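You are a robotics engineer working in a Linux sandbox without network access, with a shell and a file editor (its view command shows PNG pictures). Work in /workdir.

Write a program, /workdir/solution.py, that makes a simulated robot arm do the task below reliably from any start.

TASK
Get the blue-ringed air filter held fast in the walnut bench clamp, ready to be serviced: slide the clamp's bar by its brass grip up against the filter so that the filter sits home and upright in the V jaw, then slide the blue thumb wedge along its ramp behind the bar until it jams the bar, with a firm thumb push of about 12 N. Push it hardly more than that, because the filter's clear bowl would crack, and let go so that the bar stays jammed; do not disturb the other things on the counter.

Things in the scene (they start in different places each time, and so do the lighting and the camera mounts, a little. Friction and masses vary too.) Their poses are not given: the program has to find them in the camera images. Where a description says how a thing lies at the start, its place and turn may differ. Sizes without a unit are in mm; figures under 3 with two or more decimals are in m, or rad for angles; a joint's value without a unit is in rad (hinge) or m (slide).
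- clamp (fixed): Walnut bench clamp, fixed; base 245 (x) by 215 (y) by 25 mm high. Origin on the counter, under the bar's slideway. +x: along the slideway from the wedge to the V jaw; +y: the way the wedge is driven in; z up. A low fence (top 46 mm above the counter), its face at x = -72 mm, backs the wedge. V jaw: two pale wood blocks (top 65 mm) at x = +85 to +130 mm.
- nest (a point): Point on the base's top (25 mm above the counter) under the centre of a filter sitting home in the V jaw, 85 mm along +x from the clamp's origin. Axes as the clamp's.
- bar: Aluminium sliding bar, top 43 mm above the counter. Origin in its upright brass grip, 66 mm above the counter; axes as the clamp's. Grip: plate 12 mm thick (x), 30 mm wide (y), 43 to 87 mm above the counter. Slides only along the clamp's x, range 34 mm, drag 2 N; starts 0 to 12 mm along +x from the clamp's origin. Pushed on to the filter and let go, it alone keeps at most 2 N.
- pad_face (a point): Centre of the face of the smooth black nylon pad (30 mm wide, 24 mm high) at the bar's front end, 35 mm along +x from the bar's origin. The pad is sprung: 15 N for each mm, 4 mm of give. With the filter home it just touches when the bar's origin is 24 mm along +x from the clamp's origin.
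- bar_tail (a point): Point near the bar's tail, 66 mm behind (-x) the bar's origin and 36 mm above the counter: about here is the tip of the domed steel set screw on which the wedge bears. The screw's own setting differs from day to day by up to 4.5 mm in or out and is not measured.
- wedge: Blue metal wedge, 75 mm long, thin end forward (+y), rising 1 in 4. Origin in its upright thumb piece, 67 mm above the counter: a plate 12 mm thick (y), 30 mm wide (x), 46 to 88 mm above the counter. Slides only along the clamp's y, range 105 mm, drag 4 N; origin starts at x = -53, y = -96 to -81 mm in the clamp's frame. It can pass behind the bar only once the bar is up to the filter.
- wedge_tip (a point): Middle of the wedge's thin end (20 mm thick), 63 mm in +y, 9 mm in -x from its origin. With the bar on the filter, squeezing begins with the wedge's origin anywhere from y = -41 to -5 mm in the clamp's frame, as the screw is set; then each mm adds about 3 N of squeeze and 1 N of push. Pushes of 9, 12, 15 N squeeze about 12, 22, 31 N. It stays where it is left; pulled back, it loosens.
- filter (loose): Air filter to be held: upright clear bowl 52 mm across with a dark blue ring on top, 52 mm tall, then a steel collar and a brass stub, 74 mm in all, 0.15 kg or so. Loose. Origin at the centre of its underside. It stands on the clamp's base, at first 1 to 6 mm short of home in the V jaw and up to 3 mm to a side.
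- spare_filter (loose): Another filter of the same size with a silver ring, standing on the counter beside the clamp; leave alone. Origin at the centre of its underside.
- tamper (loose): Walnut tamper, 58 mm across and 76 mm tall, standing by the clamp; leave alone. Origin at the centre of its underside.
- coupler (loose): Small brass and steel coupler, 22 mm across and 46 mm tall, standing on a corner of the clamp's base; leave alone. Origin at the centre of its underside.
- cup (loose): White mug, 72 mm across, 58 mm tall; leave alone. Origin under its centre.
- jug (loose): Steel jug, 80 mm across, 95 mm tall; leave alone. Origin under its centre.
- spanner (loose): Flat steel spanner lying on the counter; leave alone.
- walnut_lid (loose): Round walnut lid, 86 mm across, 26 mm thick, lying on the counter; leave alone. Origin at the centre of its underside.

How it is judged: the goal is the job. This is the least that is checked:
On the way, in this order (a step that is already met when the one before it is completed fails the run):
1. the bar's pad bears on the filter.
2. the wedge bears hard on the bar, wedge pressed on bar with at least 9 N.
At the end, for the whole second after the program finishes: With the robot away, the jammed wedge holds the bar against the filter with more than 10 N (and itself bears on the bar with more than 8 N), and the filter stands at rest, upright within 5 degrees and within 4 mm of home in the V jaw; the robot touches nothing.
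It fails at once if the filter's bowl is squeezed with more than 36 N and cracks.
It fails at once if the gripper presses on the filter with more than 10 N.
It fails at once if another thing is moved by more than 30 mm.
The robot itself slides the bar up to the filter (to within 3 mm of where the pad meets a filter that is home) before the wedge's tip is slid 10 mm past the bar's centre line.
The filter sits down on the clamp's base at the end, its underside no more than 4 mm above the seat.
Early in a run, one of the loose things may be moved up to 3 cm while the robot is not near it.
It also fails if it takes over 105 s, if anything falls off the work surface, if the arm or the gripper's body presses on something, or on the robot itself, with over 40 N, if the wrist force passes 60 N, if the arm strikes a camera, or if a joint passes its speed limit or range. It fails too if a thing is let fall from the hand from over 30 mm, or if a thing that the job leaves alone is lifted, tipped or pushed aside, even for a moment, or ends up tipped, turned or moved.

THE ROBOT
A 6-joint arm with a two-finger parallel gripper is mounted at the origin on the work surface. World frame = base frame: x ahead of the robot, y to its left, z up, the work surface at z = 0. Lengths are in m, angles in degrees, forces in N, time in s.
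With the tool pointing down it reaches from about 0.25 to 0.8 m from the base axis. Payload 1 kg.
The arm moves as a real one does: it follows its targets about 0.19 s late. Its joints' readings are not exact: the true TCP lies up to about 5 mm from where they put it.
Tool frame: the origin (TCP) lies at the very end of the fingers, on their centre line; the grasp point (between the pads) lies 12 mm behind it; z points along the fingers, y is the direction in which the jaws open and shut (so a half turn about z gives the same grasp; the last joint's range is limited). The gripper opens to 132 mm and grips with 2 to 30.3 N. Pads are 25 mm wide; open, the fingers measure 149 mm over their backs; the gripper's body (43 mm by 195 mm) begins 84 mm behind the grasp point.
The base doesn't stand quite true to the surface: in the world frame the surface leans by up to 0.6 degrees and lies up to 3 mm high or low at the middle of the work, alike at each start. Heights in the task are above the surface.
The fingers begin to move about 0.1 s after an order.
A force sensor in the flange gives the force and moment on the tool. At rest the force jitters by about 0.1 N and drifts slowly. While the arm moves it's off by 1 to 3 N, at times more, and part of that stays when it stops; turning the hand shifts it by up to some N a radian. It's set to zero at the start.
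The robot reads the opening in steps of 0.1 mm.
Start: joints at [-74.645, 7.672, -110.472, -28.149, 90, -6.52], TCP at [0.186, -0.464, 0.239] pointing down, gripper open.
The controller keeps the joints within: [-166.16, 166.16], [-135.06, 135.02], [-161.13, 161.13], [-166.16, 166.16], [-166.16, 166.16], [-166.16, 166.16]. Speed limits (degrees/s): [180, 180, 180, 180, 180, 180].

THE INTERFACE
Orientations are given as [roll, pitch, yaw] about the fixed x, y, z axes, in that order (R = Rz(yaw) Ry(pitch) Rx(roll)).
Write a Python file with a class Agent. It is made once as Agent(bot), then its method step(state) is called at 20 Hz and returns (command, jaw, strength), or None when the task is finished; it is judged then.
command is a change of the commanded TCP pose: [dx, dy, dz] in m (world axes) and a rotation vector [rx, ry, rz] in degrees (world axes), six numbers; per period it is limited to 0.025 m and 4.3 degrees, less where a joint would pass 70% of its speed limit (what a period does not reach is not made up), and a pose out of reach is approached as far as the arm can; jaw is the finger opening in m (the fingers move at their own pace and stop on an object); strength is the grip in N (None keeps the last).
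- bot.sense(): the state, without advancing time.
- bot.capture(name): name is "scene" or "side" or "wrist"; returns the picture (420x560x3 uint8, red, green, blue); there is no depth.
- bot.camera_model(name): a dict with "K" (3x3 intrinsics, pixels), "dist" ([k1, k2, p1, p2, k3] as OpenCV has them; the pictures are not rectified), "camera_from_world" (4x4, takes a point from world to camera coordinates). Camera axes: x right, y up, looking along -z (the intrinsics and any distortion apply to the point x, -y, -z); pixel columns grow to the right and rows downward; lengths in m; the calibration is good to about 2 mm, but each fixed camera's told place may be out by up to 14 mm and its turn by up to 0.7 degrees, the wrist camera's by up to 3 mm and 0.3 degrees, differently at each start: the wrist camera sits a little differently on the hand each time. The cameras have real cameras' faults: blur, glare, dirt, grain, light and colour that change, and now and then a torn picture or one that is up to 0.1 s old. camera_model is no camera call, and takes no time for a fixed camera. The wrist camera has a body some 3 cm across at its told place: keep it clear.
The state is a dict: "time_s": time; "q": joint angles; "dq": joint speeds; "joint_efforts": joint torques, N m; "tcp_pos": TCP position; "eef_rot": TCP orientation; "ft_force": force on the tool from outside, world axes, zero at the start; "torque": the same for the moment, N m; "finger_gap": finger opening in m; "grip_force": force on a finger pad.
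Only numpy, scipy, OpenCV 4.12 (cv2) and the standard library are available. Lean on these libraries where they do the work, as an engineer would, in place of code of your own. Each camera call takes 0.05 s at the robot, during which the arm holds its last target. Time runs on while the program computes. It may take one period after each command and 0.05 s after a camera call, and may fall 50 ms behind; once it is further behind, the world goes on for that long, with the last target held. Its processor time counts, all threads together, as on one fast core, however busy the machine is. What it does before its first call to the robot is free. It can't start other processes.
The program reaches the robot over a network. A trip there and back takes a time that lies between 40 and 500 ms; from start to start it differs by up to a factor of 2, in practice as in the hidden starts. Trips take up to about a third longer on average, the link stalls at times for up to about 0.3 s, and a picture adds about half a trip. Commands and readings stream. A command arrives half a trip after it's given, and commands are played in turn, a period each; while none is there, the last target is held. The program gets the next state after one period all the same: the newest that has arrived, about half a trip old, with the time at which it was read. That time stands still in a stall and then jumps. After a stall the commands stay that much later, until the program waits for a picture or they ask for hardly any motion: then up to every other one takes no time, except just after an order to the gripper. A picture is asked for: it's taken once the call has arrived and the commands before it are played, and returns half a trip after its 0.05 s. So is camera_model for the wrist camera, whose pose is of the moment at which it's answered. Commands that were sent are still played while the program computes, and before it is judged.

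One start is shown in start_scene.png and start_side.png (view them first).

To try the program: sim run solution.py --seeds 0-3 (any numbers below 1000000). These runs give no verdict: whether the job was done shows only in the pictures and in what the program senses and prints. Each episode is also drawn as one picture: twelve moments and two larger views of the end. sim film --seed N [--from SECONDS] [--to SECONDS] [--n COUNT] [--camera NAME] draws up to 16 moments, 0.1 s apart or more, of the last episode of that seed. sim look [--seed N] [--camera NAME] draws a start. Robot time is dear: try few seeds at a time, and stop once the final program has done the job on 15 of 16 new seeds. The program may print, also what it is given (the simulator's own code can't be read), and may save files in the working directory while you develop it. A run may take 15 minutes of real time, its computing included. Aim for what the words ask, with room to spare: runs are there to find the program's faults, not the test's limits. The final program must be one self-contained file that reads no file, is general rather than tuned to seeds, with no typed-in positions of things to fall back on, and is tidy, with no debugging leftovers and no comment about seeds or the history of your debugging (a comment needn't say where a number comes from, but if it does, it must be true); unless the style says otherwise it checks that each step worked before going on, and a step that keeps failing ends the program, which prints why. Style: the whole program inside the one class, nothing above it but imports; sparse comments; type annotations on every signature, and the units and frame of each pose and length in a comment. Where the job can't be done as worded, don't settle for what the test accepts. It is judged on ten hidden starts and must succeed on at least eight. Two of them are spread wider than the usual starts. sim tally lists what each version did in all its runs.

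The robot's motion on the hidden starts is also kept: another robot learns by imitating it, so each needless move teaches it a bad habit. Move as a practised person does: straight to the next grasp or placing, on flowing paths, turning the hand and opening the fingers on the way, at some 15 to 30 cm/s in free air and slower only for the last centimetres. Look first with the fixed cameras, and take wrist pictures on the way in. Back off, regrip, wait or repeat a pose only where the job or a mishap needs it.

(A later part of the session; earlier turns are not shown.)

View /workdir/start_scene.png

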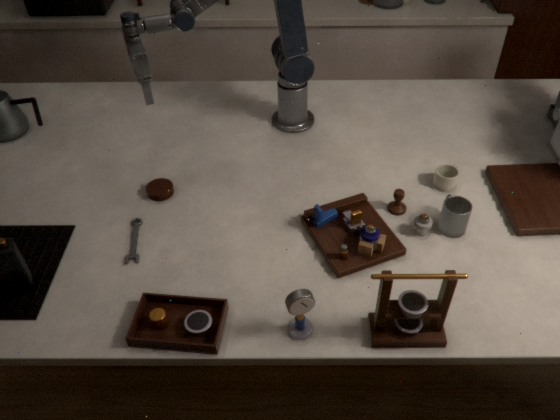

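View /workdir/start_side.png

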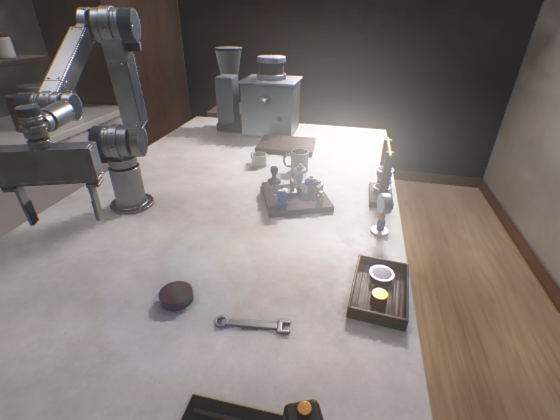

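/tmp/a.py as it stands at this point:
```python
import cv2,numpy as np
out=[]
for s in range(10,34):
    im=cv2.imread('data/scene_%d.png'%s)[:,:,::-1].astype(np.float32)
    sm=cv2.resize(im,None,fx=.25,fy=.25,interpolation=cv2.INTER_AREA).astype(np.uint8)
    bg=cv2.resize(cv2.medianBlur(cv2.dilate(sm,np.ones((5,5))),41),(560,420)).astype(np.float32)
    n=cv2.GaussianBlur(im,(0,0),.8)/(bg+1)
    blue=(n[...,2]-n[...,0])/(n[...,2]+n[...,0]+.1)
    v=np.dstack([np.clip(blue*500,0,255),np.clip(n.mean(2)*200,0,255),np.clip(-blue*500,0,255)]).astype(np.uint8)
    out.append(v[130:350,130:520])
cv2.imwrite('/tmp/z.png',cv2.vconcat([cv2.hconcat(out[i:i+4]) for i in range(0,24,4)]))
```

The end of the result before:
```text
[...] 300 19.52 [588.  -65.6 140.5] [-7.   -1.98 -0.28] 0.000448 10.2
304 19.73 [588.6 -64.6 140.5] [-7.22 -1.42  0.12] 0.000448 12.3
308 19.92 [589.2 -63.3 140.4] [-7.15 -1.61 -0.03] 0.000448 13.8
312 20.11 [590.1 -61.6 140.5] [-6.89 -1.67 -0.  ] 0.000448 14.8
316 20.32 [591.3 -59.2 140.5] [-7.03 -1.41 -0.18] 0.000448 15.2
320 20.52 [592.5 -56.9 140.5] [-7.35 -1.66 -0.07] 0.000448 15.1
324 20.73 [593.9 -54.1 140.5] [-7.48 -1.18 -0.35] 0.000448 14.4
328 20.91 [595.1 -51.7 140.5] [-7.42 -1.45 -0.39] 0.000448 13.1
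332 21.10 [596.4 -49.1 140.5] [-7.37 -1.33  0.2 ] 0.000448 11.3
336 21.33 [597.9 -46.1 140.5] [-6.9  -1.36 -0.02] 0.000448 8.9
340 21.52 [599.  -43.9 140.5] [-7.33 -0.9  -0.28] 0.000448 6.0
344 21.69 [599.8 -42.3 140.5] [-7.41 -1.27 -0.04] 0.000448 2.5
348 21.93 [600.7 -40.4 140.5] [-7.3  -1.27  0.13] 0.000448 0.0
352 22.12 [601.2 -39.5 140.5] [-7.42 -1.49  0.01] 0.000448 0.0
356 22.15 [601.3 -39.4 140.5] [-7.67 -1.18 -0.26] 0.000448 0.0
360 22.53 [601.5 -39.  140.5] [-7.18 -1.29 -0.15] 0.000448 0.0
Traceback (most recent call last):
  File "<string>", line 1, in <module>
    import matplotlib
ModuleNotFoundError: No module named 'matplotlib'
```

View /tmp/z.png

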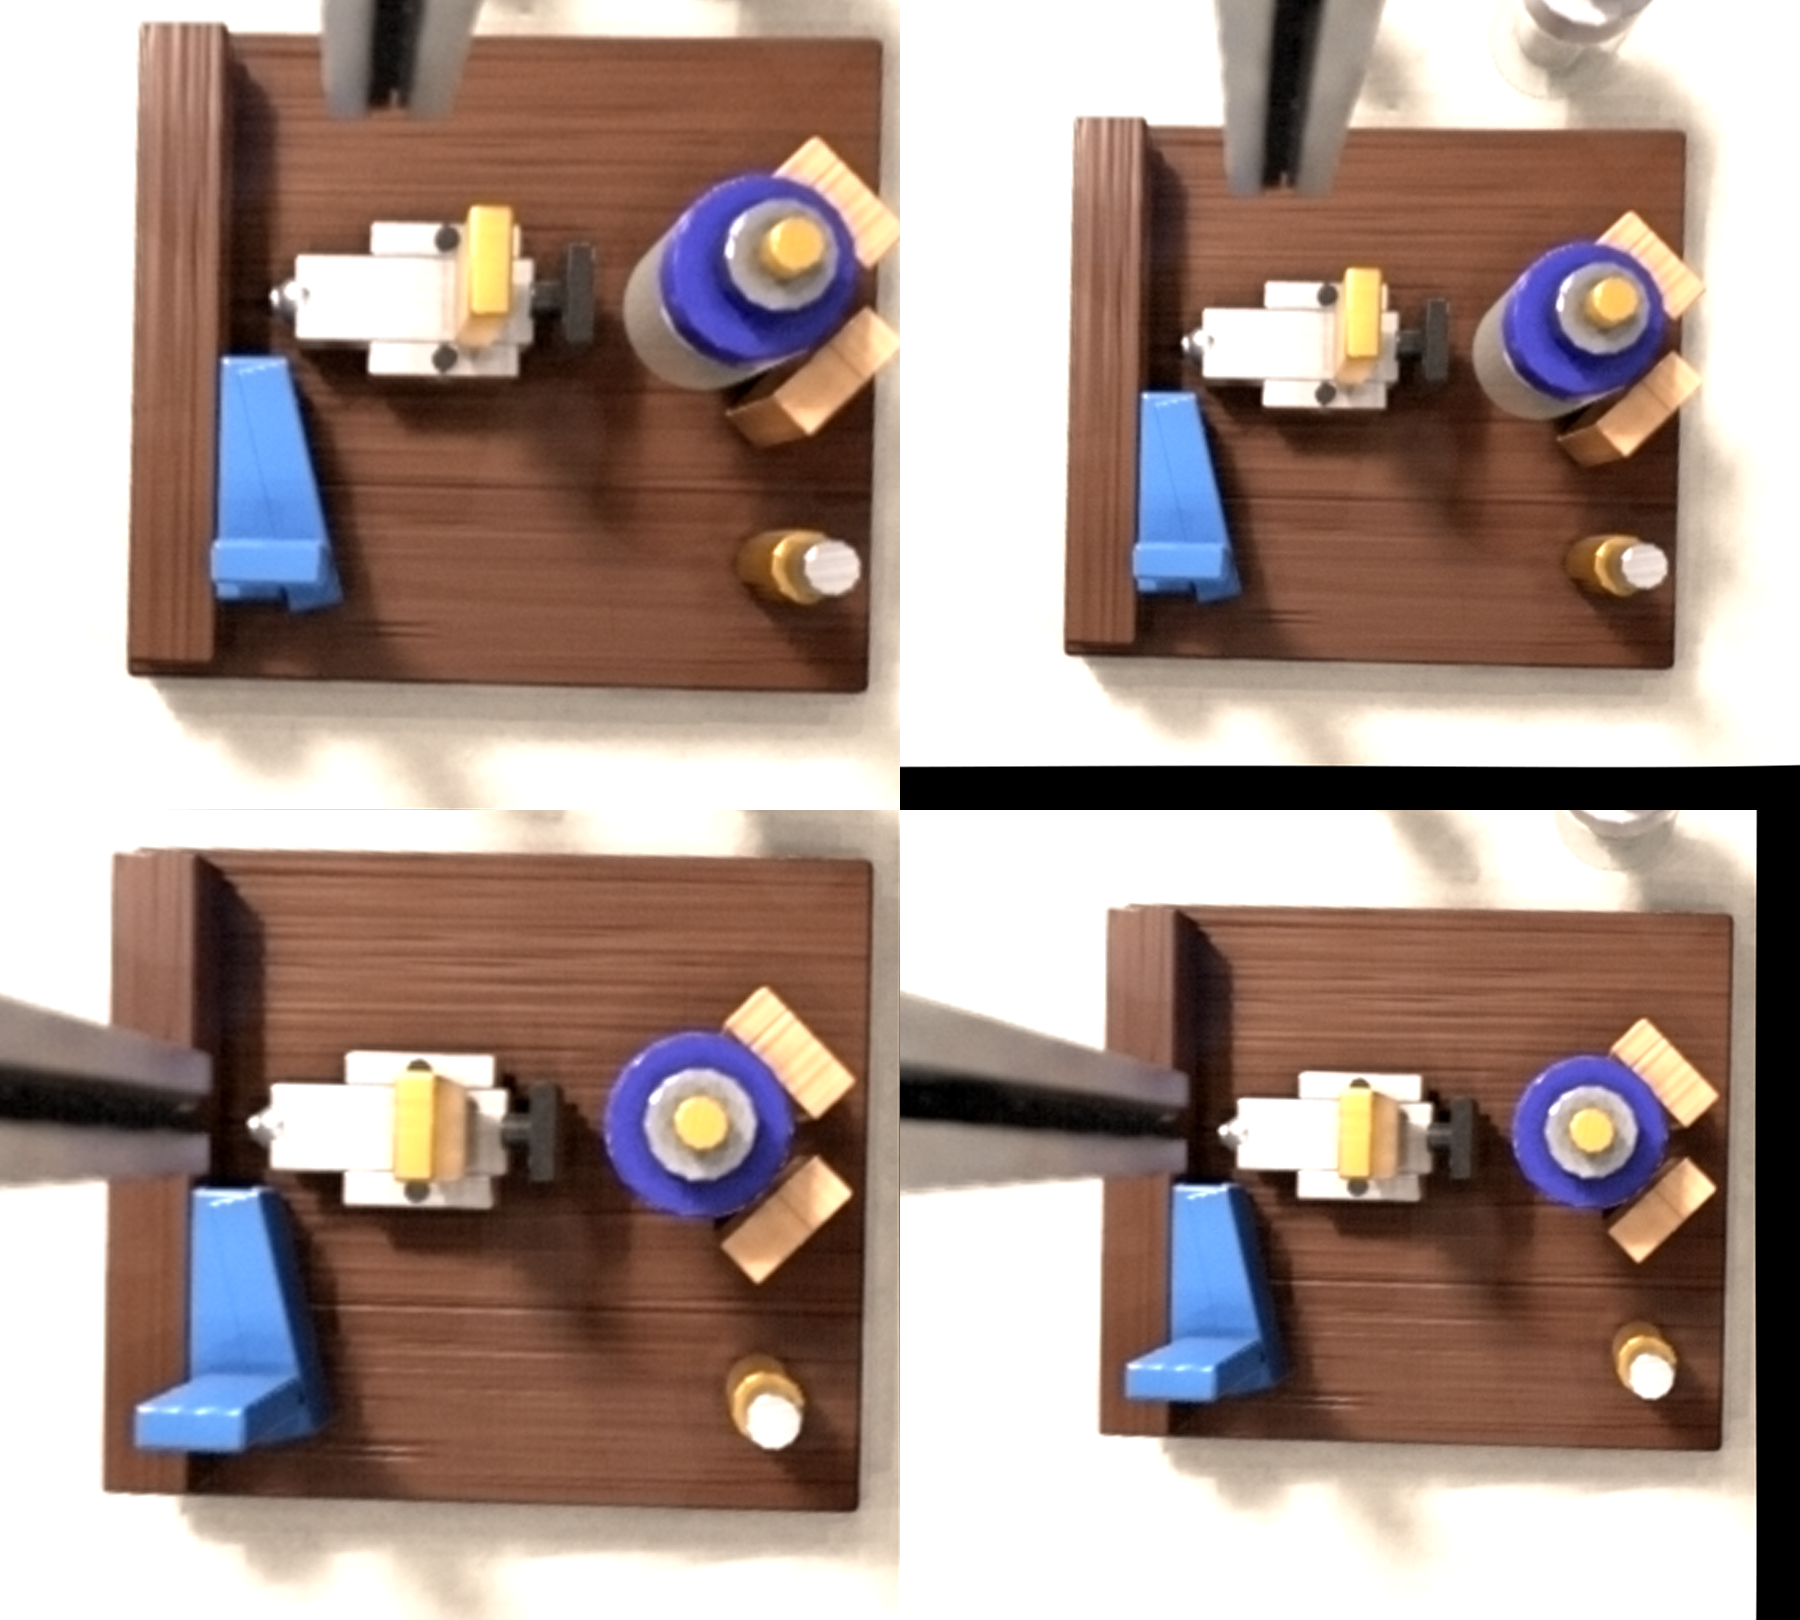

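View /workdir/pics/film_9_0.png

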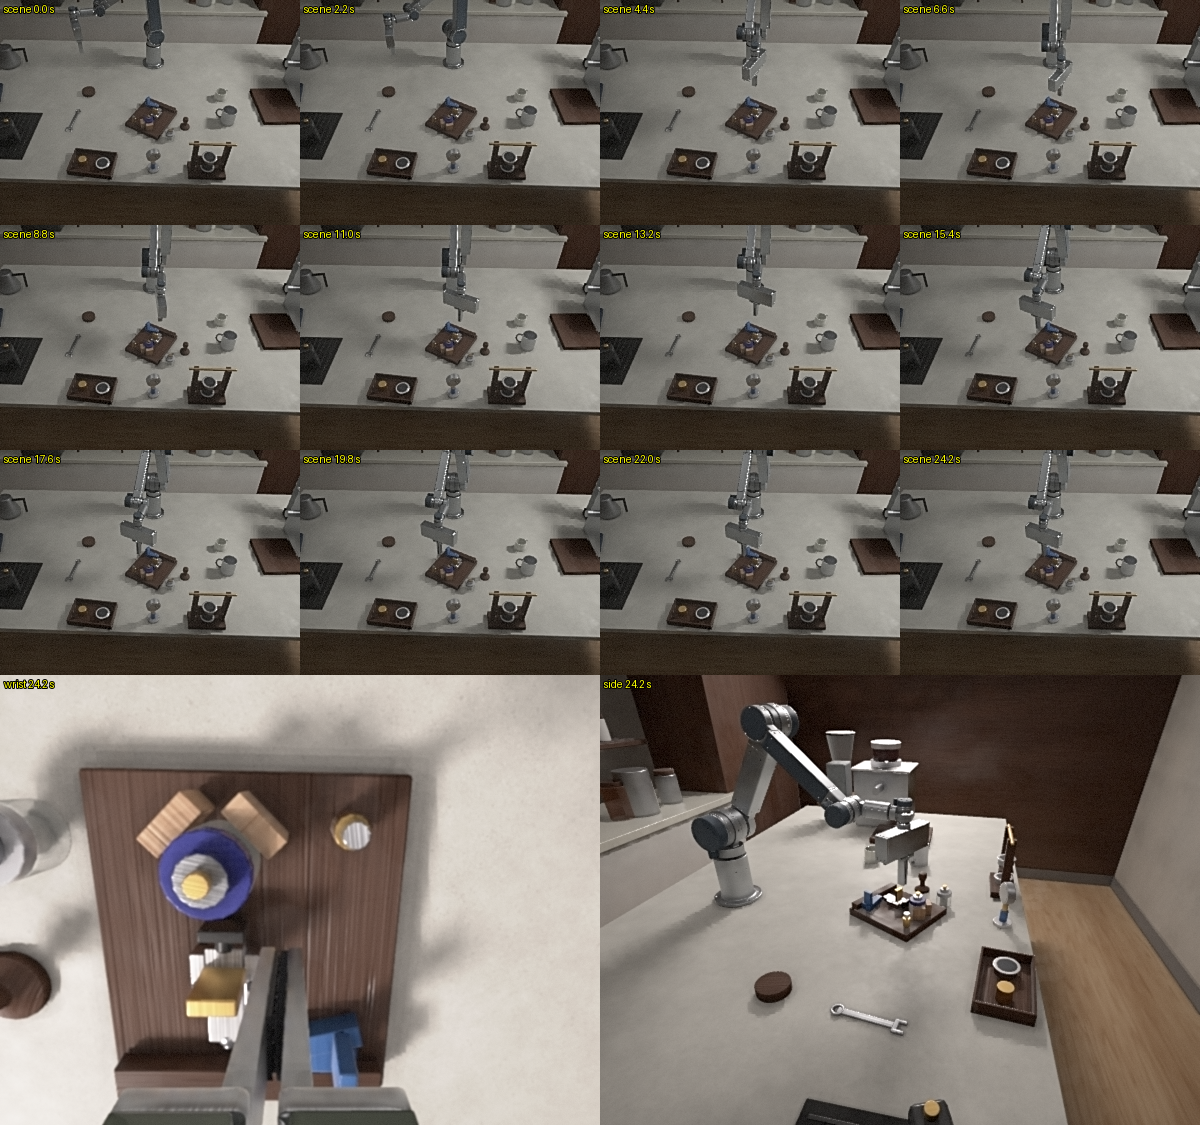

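```bash
cd /workdir; cat > solution.py <<'E'
from collections import deque
from typing import Any, Generator, Iterator, Optional, Sequence

import cv2
import numpy as np
from scipy.interpolate import BPoly
from scipy.optimize import least_squares
from scipy.spatial.transform import Rotation


class Agent:
    """Clamps the filter with two pushes of the shut fingers: the bar, then the wedge.

    Lengths are in m, angles in rad and forces in N unless a comment says otherwise.
    A clamp pose is [x, y, z, yaw] of the clamp frame in the world frame.
    """

    PERIOD = 0.05  # s
    GRIP_STRENGTH = 30.0
    TRIES = 3

    # Boxes as (x0, x1, y0, y1, z0, z1): m, clamp frame, with each slide's origin at 0.
    BASE = (-0.100, 0.145, -0.125, 0.090, 0.0, 0.025)
    FENCE = (-0.100, -0.072, -0.120, 0.090, 0.025, 0.046)
    GRIP = (-0.006, 0.006, -0.015, 0.015, 0.043, 0.087)
    THUMB = (-0.068, -0.038, -0.006, 0.006, 0.046, 0.088)
    # Places of the parts' origins: m, clamp frame.
    NEST_X = 0.085
    BAR_START_X = 0.006
    BAR_HOME_X = 0.024
    WEDGE_X = -0.053
    WEDGE_START_Y = -0.0885
    WEDGE_BITE_Y = (-0.041, -0.005)

    # TCP to the pushing face of the shut fingers: m, along the clamp's x and y.
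    FINGER_REACH = (0.0125, 0.011)
    # TCP places and margins: m, clamp frame.
    VIEW_POINT = (0.015, -0.020, 0.220)
    PUSH_Z = 0.062
    STANDOFF = 0.012
    SIGHT_ERROR = 0.005

    AIR_SPEED = 0.30  # m/s, peak
    SLIDE_SPEED = 0.07  # m/s
    SEAT_FORCE = 5.5
    JAM_FORCE = 12.0

    def __init__(self, bot: Any) -> None:
        cv2.setNumThreads(1)
        self.bot = bot
        self.state = bot.sense()
        self.history = deque([self.state], maxlen=40)
        self.target = np.array(self.state["tcp_pos"])  # commanded TCP: m, world frame
        self.attitude = Rotation.from_euler("xyz", self.state["eef_rot"], degrees=True)
        self.clamp = np.zeros(4)  # clamp pose
        self.wrist: dict = {}
        self.mount = np.eye(4)  # wrist camera from tool frame, m
        self.job = self.run()

    def step(self, state: dict) -> Optional[tuple[np.ndarray, float, float]]:
        self.state = state
        if state["time_s"] > self.history[-1]["time_s"]:
            self.history.append(state)
        try:
            command = next(self.job, None)
        except RuntimeError as error:
            print(f"Stopped: {error}")
            return None
        return None if command is None else (command, 0.0, self.GRIP_STRENGTH)

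    # ---- The job ----

    def run(self) -> Iterator[np.ndarray]:
        self.wrist = self.bot.camera_model("wrist")
        self.mount = self.wrist["camera_from_world"] @ self.tool_pose(self.bot.sense())
        self.clamp = self.survey()
        yield from self.glide([self.VIEW_POINT], turn=True)
        parts = yield from self.inspect(self.BAR_START_X, self.WEDGE_START_Y)
        print("parts", {k: (v * 1e3).round(1) for k, v in parts.items()}, self.clamp)
        yield from self.seat_filter(parts["bar"][0])
        wedge_y = yield from self.jam_wedge(parts["wedge"][1])
        yield from self.withdraw()
        parts = yield from self.inspect(self.BAR_HOME_X, wedge_y)
        print("parts", {k: (v * 1e3).round(1) for k, v in parts.items()}, self.clamp, wedge_y)

    def seat_filter(self, bar_x: float) -> Iterator[np.ndarray]:
        behind = self.FINGER_REACH[0] - self.GRIP[0]
        x = bar_x - behind - self.STANDOFF
        yield from self.glide([(x, 0.0, 0.14), (x, 0.0, self.PUSH_Z)])
        yield from self.hold(16)
        zero = self.force(5)
        yield from self.push(0, zero, self.SEAT_FORCE, 0.0, 0.002,
                             self.BAR_HOME_X - behind - self.SIGHT_ERROR, self.BAR_HOME_X - behind + 0.008)
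        yield from self.hold(16)
        print("bar", self.tcp()[0] + behind, zero - self.force(5))

    def jam_wedge(self, wedge_y: float) -> Generator[np.ndarray, None, float]:
        behind = self.FINGER_REACH[1] - self.THUMB[2]
        x = self.to_clamp(self.target)[0]
        y = wedge_y - behind - self.STANDOFF
        yield from self.glide([(x - 0.02, 0.0, self.PUSH_Z), (x - 0.02, 0.0, 0.13), (self.WEDGE_X, y, 0.15),
                               (self.WEDGE_X, y, 0.13), (self.WEDGE_X, y, self.PUSH_Z)])
        yield from self.hold(16)
        zero = self.force(5)
        yield from self.push(1, zero, self.JAM_FORCE - 0.6, 0.0009, 0.0015,
                             self.WEDGE_BITE_Y[0] - behind, self.WEDGE_BITE_Y[1] - behind + 0.02)
        yield from self.hold(16)
        print("wedge", self.tcp()[1] + behind, zero - self.force(5))
        reached = self.tcp()[1] + behind
        here = self.to_clamp(self.target)
        yield from self.glide([here - (0, 0.012, 0)])
        yield from self.hold(16)
        print("after", zero - self.force(5))
        return reached

    def withdraw(self) -> Iterator[np.ndarray]:
        x, y, z = self.to_clamp(self.target)
        yield from self.glide([(x, y - 0.02, z), (x, y - 0.02, 0.14), self.VIEW_POINT])

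    # ---- Motion ----

    def advance(self, point: np.ndarray, spin: Sequence[float] = (0.0, 0.0, 0.0)) -> np.ndarray:
        """Command to `point` (m, world frame), turning by `spin` (degrees, world axes)."""
        command = np.r_[point - self.target, spin]
        self.target = point
        return command

    def hold(self, periods: int) -> Iterator[np.ndarray]:
        for _ in range(periods):
            yield np.zeros(6)

    def glide(self, controls: Sequence, turn: bool = False) -> Iterator[np.ndarray]:
        """Follow a Bezier curve from the present target; `controls` in m, clamp frame."""
        points = np.vstack([self.target, self.to_world(np.array(controls), self.clamp)])
        curve = BPoly(points[:, None], [0, 1])(np.linspace(0, 1, 200))
        arc = np.r_[0, np.cumsum(np.linalg.norm(np.diff(curve, axis=0), axis=1))]
        attitude = Rotation.from_euler("xyz", [np.pi, 0, self.clamp[3]])
        spin = (attitude * self.attitude.inv()).as_rotvec(degrees=True)
        self.attitude = attitude
        duration = max(1.5 * arc[-1] / self.AIR_SPEED, np.sqrt(6 * arc[-1] / 0.6), np.linalg.norm(spin) / 50)
        phase = np.linspace(0, 1, int(duration / self.PERIOD) + 2)
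        progress = phase**2 * (3 - 2 * phase)
        for done, share in zip(progress[1:], np.diff(progress)):
            point = np.array([np.interp(done * arc[-1], arc, axis) for axis in curve.T])
            yield self.advance(point, spin * share)

    def push(self, axis: int, zero: np.ndarray, goal: float, give: float, creep: float,
             free_end: float, limit: float) -> Iterator[np.ndarray]:
        speed = 0.0
        while (load := (zero - self.force(2))[axis]) < goal:
            place = self.to_clamp(self.target)
            if place[axis] > limit:
                raise RuntimeError("no resistance")
            safe = max(free_end, self.tcp()[axis] + give * (goal - load))
            speed = min(speed + 0.015, self.SLIDE_SPEED, max(creep, 5 * (safe - place[axis])))
            place[axis] += speed * self.PERIOD
            yield self.advance(self.to_world(place, self.clamp))

    # ---- Sensing ----

    def tcp(self) -> np.ndarray:
        """Measured TCP: m, clamp frame."""
        return self.to_clamp(self.state["tcp_pos"])

    def force(self, samples: int) -> np.ndarray:
        """Mean of the latest force readings: N, clamp axes."""
        mean = np.mean([state["ft_force"] for state in list(self.history)[-samples:]], axis=0)
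        return Rotation.from_euler("z", -self.clamp[3]).apply(mean)

    def survey(self) -> np.ndarray:
        """Rough clamp pose from a fixed camera."""
        for name in ("scene", "scene", "side", "scene", "side"):
            camera = self.bot.camera_model(name)
            image = self.bot.capture(name)
            pose, score = self.find_clamp(image, camera)
            print("survey", name, pose, score)
            if score > 0.4:
                return pose
        raise RuntimeError("the fixed cameras do not show the clamp")

    def inspect(self, bar_x: float, wedge_y: float) -> Generator[np.ndarray, None, dict]:
        yield from self.hold(5)
        image = self.bot.capture("wrist")
        pose = self.mount @ np.linalg.inv(self.tool_pose(self.bot.sense()))
        camera = {**self.wrist, "camera_from_world": pose}
        rough, score = self.match_clamp(image, camera, self.clamp[:2], (0.06, 0.06), 0.004,
                                        self.clamp[3] + np.radians(np.arange(-9, 10, 3)), wedge_y)
        self.clamp, support = self.fit_outline(image, camera, rough)
        parts = self.find_parts(image, camera, self.clamp, bar_x, wedge_y)
        print("inspect", score, support, [v[1] for v in parts.values()])
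        return {k: v[0] for k, v in parts.items()}

    # ---- Vision ----

    def find_clamp(self, image: np.ndarray, camera: dict) -> tuple[np.ndarray, float]:
        """Search the counter within the arm's reach; returns a clamp pose and its score."""
        pose, _ = self.match_clamp(image, camera, np.array([0.52, 0.0]), (0.28, 0.5), 0.01,
                                   np.radians(np.arange(-180, 180, 8)), self.WEDGE_START_Y)
        return self.match_clamp(image, camera, pose[:2], (0.03, 0.03), 0.004,
                                pose[3] + np.radians(np.arange(-10, 11, 2)), self.WEDGE_START_Y)

    def match_clamp(self, image: np.ndarray, camera: dict, centre: np.ndarray, span: Sequence[float],
                    cell: float, yaws: np.ndarray, wedge_y: float) -> tuple[np.ndarray, float]:
        """Correlate the dark base and the blue parts with a plan view of the picture.

        The origin is sought within `span` of `centre` (m, world x and y) on a grid of `cell` m.
        """
        height, radius = self.BASE[5], round(0.21 / cell)  # m above the counter; cells
        xs, ys = (c + cell * np.arange(-radius - round(s / cell), radius + round(s / cell) + 1)
                  for c, s in zip(centre, span))
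        grid = np.stack([*np.meshgrid(xs, ys), np.full((len(ys), len(xs)), height)], axis=-1)
        pixels = self.project(camera, grid.reshape(-1, 3)).reshape(len(ys), len(xs), 2).astype(np.float32)
        smooth = cv2.GaussianBlur(image.astype(np.float32), (0, 0), 1.2)
        plan = cv2.remap(smooth, pixels, None, cv2.INTER_LINEAR, borderMode=cv2.BORDER_REPLICATE)
        dark = -np.log(plan.mean(axis=2) + 15)
        blue = self.tint(plan, 2, 0)
        blue = cv2.morphologyEx(blue, cv2.MORPH_TOPHAT, np.ones((round(0.09 / cell),) * 2, np.uint8))
        blue = np.maximum(blue - cv2.blur(blue, (round(0.1 / cell),) * 2), 0)
        eye = np.linalg.inv(camera["camera_from_world"])[:3, 3]  # m, world frame

        best = (np.zeros(4), -1.0)
        for yaw in yaws:
            pose = np.r_[centre, 0.0, yaw]
            score = 0.0
            for feature, solids in ((dark, [self.corners(self.BASE), self.corners(self.FENCE)]),
                                    (blue, self.wedge_solids(wedge_y) + [self.ring_solid()])):
                template = np.zeros((2 * radius + 1,) * 2, np.uint8)
                for solid in solids:
                    rays = self.to_world(solid, pose) - eye
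                    shadow = eye[:2] + rays[:, :2] * (height - eye[2]) / rays[:, 2:]
                    self.fill(template, (shadow - centre) / cell + radius)
                score = score + cv2.matchTemplate(feature, template.astype(np.float32), cv2.TM_CCOEFF_NORMED) / 2
            _, peak, _, (column, row) = cv2.minMaxLoc(score)
            if peak > best[1]:
                best = (np.array([xs[column + radius], ys[row + radius], 0.0, yaw]), peak)
        return best

    def fit_outline(self, image: np.ndarray, camera: dict, pose: np.ndarray) -> tuple[np.ndarray, np.ndarray]:
        """Fit the base's top edges, seen from above; returns the clamp pose and each edge's support."""
        x0, x1, y0, y1, _, top = self.BASE
        fence_top, count = self.FENCE[5], 30
        # Sample points (m) and outward normals of the four edges, clamp frame.
        points = np.vstack([np.linspace(a, b, count) for a, b in (
            ((x0 + 0.05, y0, top), (x1 - 0.01, y0, top)), ((x0 + 0.05, y1, top), (x1 - 0.01, y1, top)),
            ((x0, y0 + 0.015, fence_top), (x0, y1 - 0.01, fence_top)), ((x1, y0 + 0.01, top), (x1, y1 - 0.01, top)))])
        normals = np.repeat([(0, -1, 0), (0, 1, 0), (-1, 0, 0), (1, 0, 0)], count, axis=0)
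        grey = np.sqrt(cv2.GaussianBlur(image.astype(np.float32).mean(axis=2), (0, 0), 0.8))

        def misfit(guess: np.ndarray, found: np.ndarray, chosen: np.ndarray) -> np.ndarray:
            """Edge distances in mm, and a weak pull of the base towards the counter."""
            flat = self.back_project(camera, found, points[chosen, 2] + guess[2])
            local = Rotation.from_euler("z", -guess[3]).apply(flat - guess[:3])
            return np.r_[1e3 * np.sum((local - points[chosen]) * normals[chosen], axis=1), guess[2] / 0.005]

        for reach in (0.012, 0.005, 0.003):  # m either side of an edge
            offsets = np.arange(-reach, reach, 0.00025)
            probes = points[:, None] + normals[:, None] * offsets[:, None]
            pixels = self.project(camera, self.to_world(probes.reshape(-1, 3), pose))
            pixels = pixels.reshape(len(points), -1, 2).astype(np.float32)
            profile = cv2.remap(grey, pixels, None, cv2.INTER_CUBIC, borderValue=float("nan"))
            rise = np.nan_to_num(np.gradient(cv2.GaussianBlur(profile, (9, 1), 0), axis=1))
            chosen = np.flatnonzero(rise.max(axis=1) > 0.05)
            if len(chosen) < count:
                return pose, np.zeros(4)
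            found = pixels[chosen, rise[chosen].argmax(axis=1)]
            fit = least_squares(misfit, pose, args=(found, chosen), loss="cauchy", f_scale=reach * 200,
                                x_scale=[1, 1, 1, 5], max_nfev=12)
            pose = fit.x
        return pose, np.bincount(chosen[np.abs(fit.fun[:-1]) < 1.0] // count, minlength=4) / count

    def find_parts(self, image: np.ndarray, camera: dict, pose: np.ndarray, bar_x: float, wedge_y: float) -> dict:
        """Origins (x, y in m, clamp frame) and match scores of the parts, sought near the given places."""
        smooth = cv2.GaussianBlur(image.astype(np.float32), (0, 0), 0.8)
        blue, brass = self.tint(smooth, 2, 0), self.tint(smooth, 1, 2)
        parts = {}
        for name, feature, solids, origin in (
                ("bar", brass, [self.corners(self.GRIP) + (bar_x, 0, 0)], (bar_x, 0.0)),
                ("wedge", blue, self.wedge_solids(wedge_y), (self.WEDGE_X, wedge_y)),
                ("filter", blue, [self.ring_solid()], (self.NEST_X, 0.0))):
            shift = np.zeros(3)  # m, clamp frame
            middle = np.vstack(solids).mean(axis=0)
            for window in (45, 4):  # pixels
                outlines = [self.project(camera, self.to_world(solid + shift, pose)) for solid in solids]
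                low = np.floor(np.vstack(outlines).min(axis=0)) - 5
                size = (np.ceil(np.vstack(outlines).max(axis=0)) + 5 - low).astype(int)
                template = np.zeros(size[::-1], np.uint8)
                for outline in outlines:
                    self.fill(template, outline - low)
                patch = cv2.getRectSubPix(feature, tuple(size + 2 * window), tuple(low + (size - 1) / 2))
                match = cv2.matchTemplate(patch, template.astype(np.float32), cv2.TM_CCOEFF_NORMED)
                _, score, _, peak = cv2.minMaxLoc(match)
                pixel = self.project(camera, self.to_world(middle + shift, pose)) + peak - window
                seen = self.back_project(camera, pixel, np.array([middle[2] + pose[2]]))[0]
                shift = Rotation.from_euler("z", -pose[3]).apply(seen - pose[:3]) - middle
            parts[name] = (origin + shift[:2], score)
        return parts

    @staticmethod
    def tint(image: np.ndarray, more: int, less: int) -> np.ndarray:
        return (image[..., more] - image[..., less]) / (image[..., more] + image[..., less] + 30)

    @staticmethod
    def fill(canvas: np.ndarray, pixels: np.ndarray) -> None:
        hull = cv2.convexHull(np.round(pixels * 16).astype(np.int32))
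        cv2.fillConvexPoly(canvas, hull, 255, cv2.LINE_AA, 4)

    # ---- Geometry ----

    @staticmethod
    def corners(box: Sequence[float]) -> np.ndarray:
        return np.array([(x, y, z) for x in box[:2] for y in box[2:4] for z in box[4:]])

    def wedge_solids(self, wedge_y: float) -> list[np.ndarray]:
        """Corners of the wedge's ramp and thumb piece: m, clamp frame."""
        plan = ((-0.072, -0.012), (-0.033, -0.012), (-0.052, 0.063), (-0.072, 0.063))
        ramp = np.array([(x, y, z) for x, y in plan for z in (0.027, 0.046)])
        return [ramp + (0, wedge_y, 0), self.corners(self.THUMB) + (0, wedge_y, 0)]

    def ring_solid(self) -> np.ndarray:
        """Rim of the blue ring of a filter that is home: m, clamp frame."""
        return np.array([(self.NEST_X + 0.027 * np.cos(a), 0.027 * np.sin(a), z)
                         for a in np.linspace(0, 2 * np.pi, 20) for z in (0.065, 0.077)])

    @staticmethod
    def to_world(points: np.ndarray, pose: np.ndarray) -> np.ndarray:
        return Rotation.from_euler("z", pose[3]).apply(points) + pose[:3]

    def to_clamp(self, point: np.ndarray) -> np.ndarray:
        return Rotation.from_euler("z", -self.clamp[3]).apply(point - self.clamp[:3])

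    @staticmethod
    def tool_pose(state: dict) -> np.ndarray:
        """World from tool frame, m."""
        pose = np.eye(4)
        pose[:3, :3] = Rotation.from_euler("xyz", state["eef_rot"], degrees=True).as_matrix()
        pose[:3, 3] = state["tcp_pos"]
        return pose

    @staticmethod
    def project(camera: dict, points: np.ndarray) -> np.ndarray:
        """Pixels of `points` (m, world frame)."""
        view = camera["camera_from_world"]
        local = (points.reshape(-1, 3) @ view[:3, :3].T + view[:3, 3]) * (1, -1, -1)
        return cv2.projectPoints(local, np.zeros(3), np.zeros(3), camera["K"], camera["dist"])[0][:, 0]

    @staticmethod
    def back_project(camera: dict, pixels: np.ndarray, heights: np.ndarray) -> np.ndarray:
        """Points (m, world frame) where the pixels' rays reach the world `heights`."""
        view = np.linalg.inv(camera["camera_from_world"])
        flat = cv2.undistortPoints(pixels.astype(float)[:, None], camera["K"], camera["dist"])[:, 0]
        rays = np.c_[flat[:, 0], -flat[:, 1], -np.ones(len(flat))] @ view[:3, :3].T
        return view[:3, 3] + rays * ((heights - view[2, 3]) / rays[:, 2])[:, None]
E
cat > /tmp/v.py <<'E'
import sys,pickle,glob,time,cv2,numpy as np
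sys.path.insert(0,'/workdir')
from solution import Agent
np.set_printoptions(precision=3,suppress=True,linewidth=200)
cv2.setNumThreads(1)
A=Agent.__new__(Agent)
def draw(im,cam,pose):
    im=im[:,:,::-1].copy()
    for s in [A.corners(A.BASE),A.ring_solid()]+A.wedge_solids(-.088):
        cv2.polylines(im,[cv2.convexHull(A.project(cam,A.to_world(s,pose)).round().astype(np.int32))],True,(0,255,0))
    return im
for f in sorted(glob.glob('data/p_*')):
    d=pickle.load(open(f,'rb'))
    print(A.find_clamp(*d['scene']),A.find_clamp(*d['side']))
cam=d['scene'][1];out=[]
for s in range(10,34):
    im=cv2.imread('data/scene_%d.png'%s)[:,:,::-1].copy();t=time.time();p,sc=A.find_clamp(im,cam);print(s,p,round(sc,2),round(time.time()-t,2));out.append(draw(im,cam,p)[130:350,130:520])
cv2.imwrite('/tmp/z.png',cv2.vconcat([cv2.hconcat(out[i:i+4]) for i in range(0,24,4)]))
for f in sorted(glob.glob('data/q_*')):
    d=pickle.load(open(f,'rb'));p0,sc=A.find_clamp(*d['pics'][0][1:3]);print(p0,sc)
    for k in (2,3,4,5,6):
        im,cam=d['pics'][k][1:3];t=time.time()
        r,sc=A.match_clamp(im,cam,p0[:2],(.06,.06),.004,p0[3]+np.radians(np.arange(-9,10,3)),-.088)
        p,sup=A.fit_outline(im,cam,r);parts=A.find_parts(im,cam,p,.006,-.088)
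        print(' ',r,'%.2f'%sc,p*[1e3,1e3,1e3,57.3],sup,[((v[0]*1e3).round(1).tolist(),round(v[1],2)) for v in parts.values()],'%.2f'%(time.time()-t))
E
python3 /tmp/v.py
```

View /tmp/z.png

```text
(array([ 0.616, -0.08 ,  0.   , -0.384]), 0.7728261351585388) (array([ 0.626, -0.1  ,  0.   , -0.419]), 0.7377384901046753)
(array([0.55 , 0.212, 0.   , 0.593]), 0.8100878000259399) (array([0.544, 0.2  , 0.   , 0.559]), 0.789933443069458)
(array([ 0.526, -0.09 ,  0.   , -0.349]), 0.6986849308013916) (array([ 0.54 , -0.164,  0.   , -2.443]), 0.5658136606216431)
(array([ 0.546,  0.036,  0.   , -0.524]), 0.8276116847991943) (array([ 0.572,  0.02 ,  0.   , -0.454]), 0.6215804219245911)
(array([ 0.556, -0.006,  0.   , -0.14 ]), 0.8339853882789612) (array([ 0.606, -0.094,  0.   , -3.072]), 0.5791959166526794)
(array([ 0.566,  0.15 ,  0.   , -0.035]), 0.8071570992469788) (array([0.56 , 0.172, 0.   , 0.035]), 0.7976681590080261)
10 [ 0.586 -0.126  0.    -0.244] 0.82 0.05
11 [ 0.55   0.034  0.    -0.663] 0.82 0.05
12 [ 0.606  0.182  0.    -0.209] 0.75 0.05
13 [0.546 0.106 0.    0.105] 0.8 0.05
14 [ 0.534 -0.166  0.     0.384] 0.84 0.05
15 [ 0.494  0.1    0.    -0.384] 0.83 0.05
16 [0.474 0.074 0.    0.   ] 0.83 0.05
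17 [ 0.502 -0.16   0.    -0.419] 0.8 0.05
18 [ 0.564  0.1    0.    -0.07 ] 0.83 0.05
19 [ 0.594  0.006  0.    -0.559] 0.79 0.05
20 [ 0.47  -0.064  0.     0.175] 0.82 0.05
21 [0.484 0.024 0.    0.175] 0.84 0.05
22 [ 0.53  -0.054  0.     0.419] 0.73 0.05
23 [ 0.64   0.116  0.    -0.035] 0.79 0.05
24 [0.53  0.06  0.    0.559] 0.81 0.05
25 [ 0.546 -0.066  0.    -0.14 ] 0.84 0.05
26 [ 0.562 -0.132  0.     0.384] 0.83 0.05
27 [0.646 0.014 0.    0.105] 0.79 0.05
28 [ 0.656  0.014  0.    -0.209] 0.78 0.05
29 [ 0.64  -0.056  0.    -0.593] 0.81 0.05
30 [ 0.56  -0.13   0.     0.349] 0.81 0.05
31 [ 0.564 -0.102  0.    -0.349] 0.81 0.05
32 [ 0.564  0.06   0.    -0.07 ] 0.78 0.05
33 [ 0.624  0.07   0.    -0.489] 0.78 0.05
[ 0.616 -0.08   0.    -0.384] 0.7728261351585388
  [ 0.616 -0.1    0.    -0.384] 0.78 [617.385 -96.494  -4.542 -22.754] [1.    0.    1.    0.867] [([7.6, 3.5], 0.87), ([-52.9, -89.6], 0.93), ([85.1, 1.7], 0.69)] 0.05
  [ 0.616 -0.1    0.    -0.384] 0.71 [618.997 -92.953  -3.066 -22.62 ] [0.2   0.667 1.    0.733] [([9.2, -1.2], 0.8), ([-52.7, -92.8], 0.92), ([85.4, -1.9], 0.61)] 0.04
  [ 0.616 -0.1    0.    -0.384] 0.59 [617.11  -98.226   1.757 -22.826] [0.867 0.767 0.833 0.   ] [([4.2, -1.3], 0.78), ([-55.2, -89.7], 0.94), ([107.6, 23.6], 0.36)] 0.04
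  [ 0.612 -0.104  0.    -0.384] 0.78 [ 612.748 -100.243   -4.856  -22.863] [1.    0.    0.767 0.967] [([6.9, 0.1], 0.82), ([-54.0, -89.1], 0.94), ([84.1, 1.6], 0.68)] 0.04
  [ 0.608 -0.104  0.    -0.384] 0.57 [610.399 -97.017  -0.58  -22.863] [1.    0.533 0.    1.   ] [([8.4, -0.1], 0.85), ([-49.9, -93.4], 0.43), ([84.3, 0.7], 0.53)] 0.04
[ 0.546  0.036  0.    -0.524] 0.8276116847991943
  [ 0.578  0.028  0.    -0.471] 0.74 [577.176  28.214  -2.22  -27.983] [1.    0.    1.    0.767] [([7.8, 3.6], 0.73), ([-51.4, -85.5], 0.89), ([85.2, 2.6], 0.7)] 0.04
  [ 0.582  0.028  0.    -0.471] 0.59 [576.318  29.51    2.356 -27.793] [0.9   0.6   0.967 0.067] [([8.7, 1.4], 0.77), ([-52.4, -84.9], 0.91), ([70.1, -9.7], 0.59)] 0.04
  [ 0.582  0.024  0.    -0.524] 0.59 [576.045  27.516   2.273 -27.628] [0.733 0.7   0.867 0.   ] [([4.3, -3.6], 0.87), ([-55.1, -86.1], 0.95), ([83.6, -1.1], 0.71)] 0.04
  [ 0.578  0.028  0.    -0.471] 0.68 [572.249  28.898   2.751 -28.056] [1.    0.967 0.033 1.   ] [([9.5, -4.1], 0.83), ([-50.1, -86.9], 0.94), ([85.7, -0.8], 0.76)] 0.04
  [ 0.578  0.024  0.    -0.471] 0.53 [569.353  28.66    1.77  -27.902] [1.    0.733 0.1   1.   ] [([14.4, -4.1], 0.64), ([-50.4, -83.4], 0.47), ([85.6, 0.6], 0.74)] 0.04
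[0.55  0.212 0.    0.593] 0.8100878000259399
  [0.538 0.216 0.    0.593] 0.77 [539.9   218.537  -3.792  33.377] [1.  0.  1.  0.9] [([1.6, 1.7], 0.85), ([-52.8, -90.5], 0.91), ([83.3, -0.0], 0.68)] 0.04
  [0.538 0.216 0.    0.593] 0.76 [539.576 218.915  -1.701  33.285] [1.    0.033 1.    0.567] [([3.4, 1.4], 0.75), ([-52.9, -90.5], 0.9), ([70.6, -12.1], 0.6)] 0.04
  [0.534 0.216 0.    0.593] 0.65 [537.315 218.638   1.792  33.24 ] [0.9   0.867 0.8   0.   ] [([-0.9, -1.2], 0.82), ([-53.7, -90.9], 0.94), ([80.4, -1.6], 0.62)] 0.04
  [0.534 0.216 0.    0.593] 0.79 [534.096 215.512   1.945  33.554] [1. 1. 0. 1.] [([3.3, -0.9], 0.86), ([-48.8, -90.6], 0.93), ([85.0, -2.4], 0.69)] 0.04
  [0.53  0.212 0.    0.593] 0.51 [532.382 213.904   0.23   33.551] [1. 1. 0. 1.] [([3.5, -1.2], 0.75), ([-50.0, -88.8], 0.4), ([85.0, -1.3], 0.61)] 0.04
```

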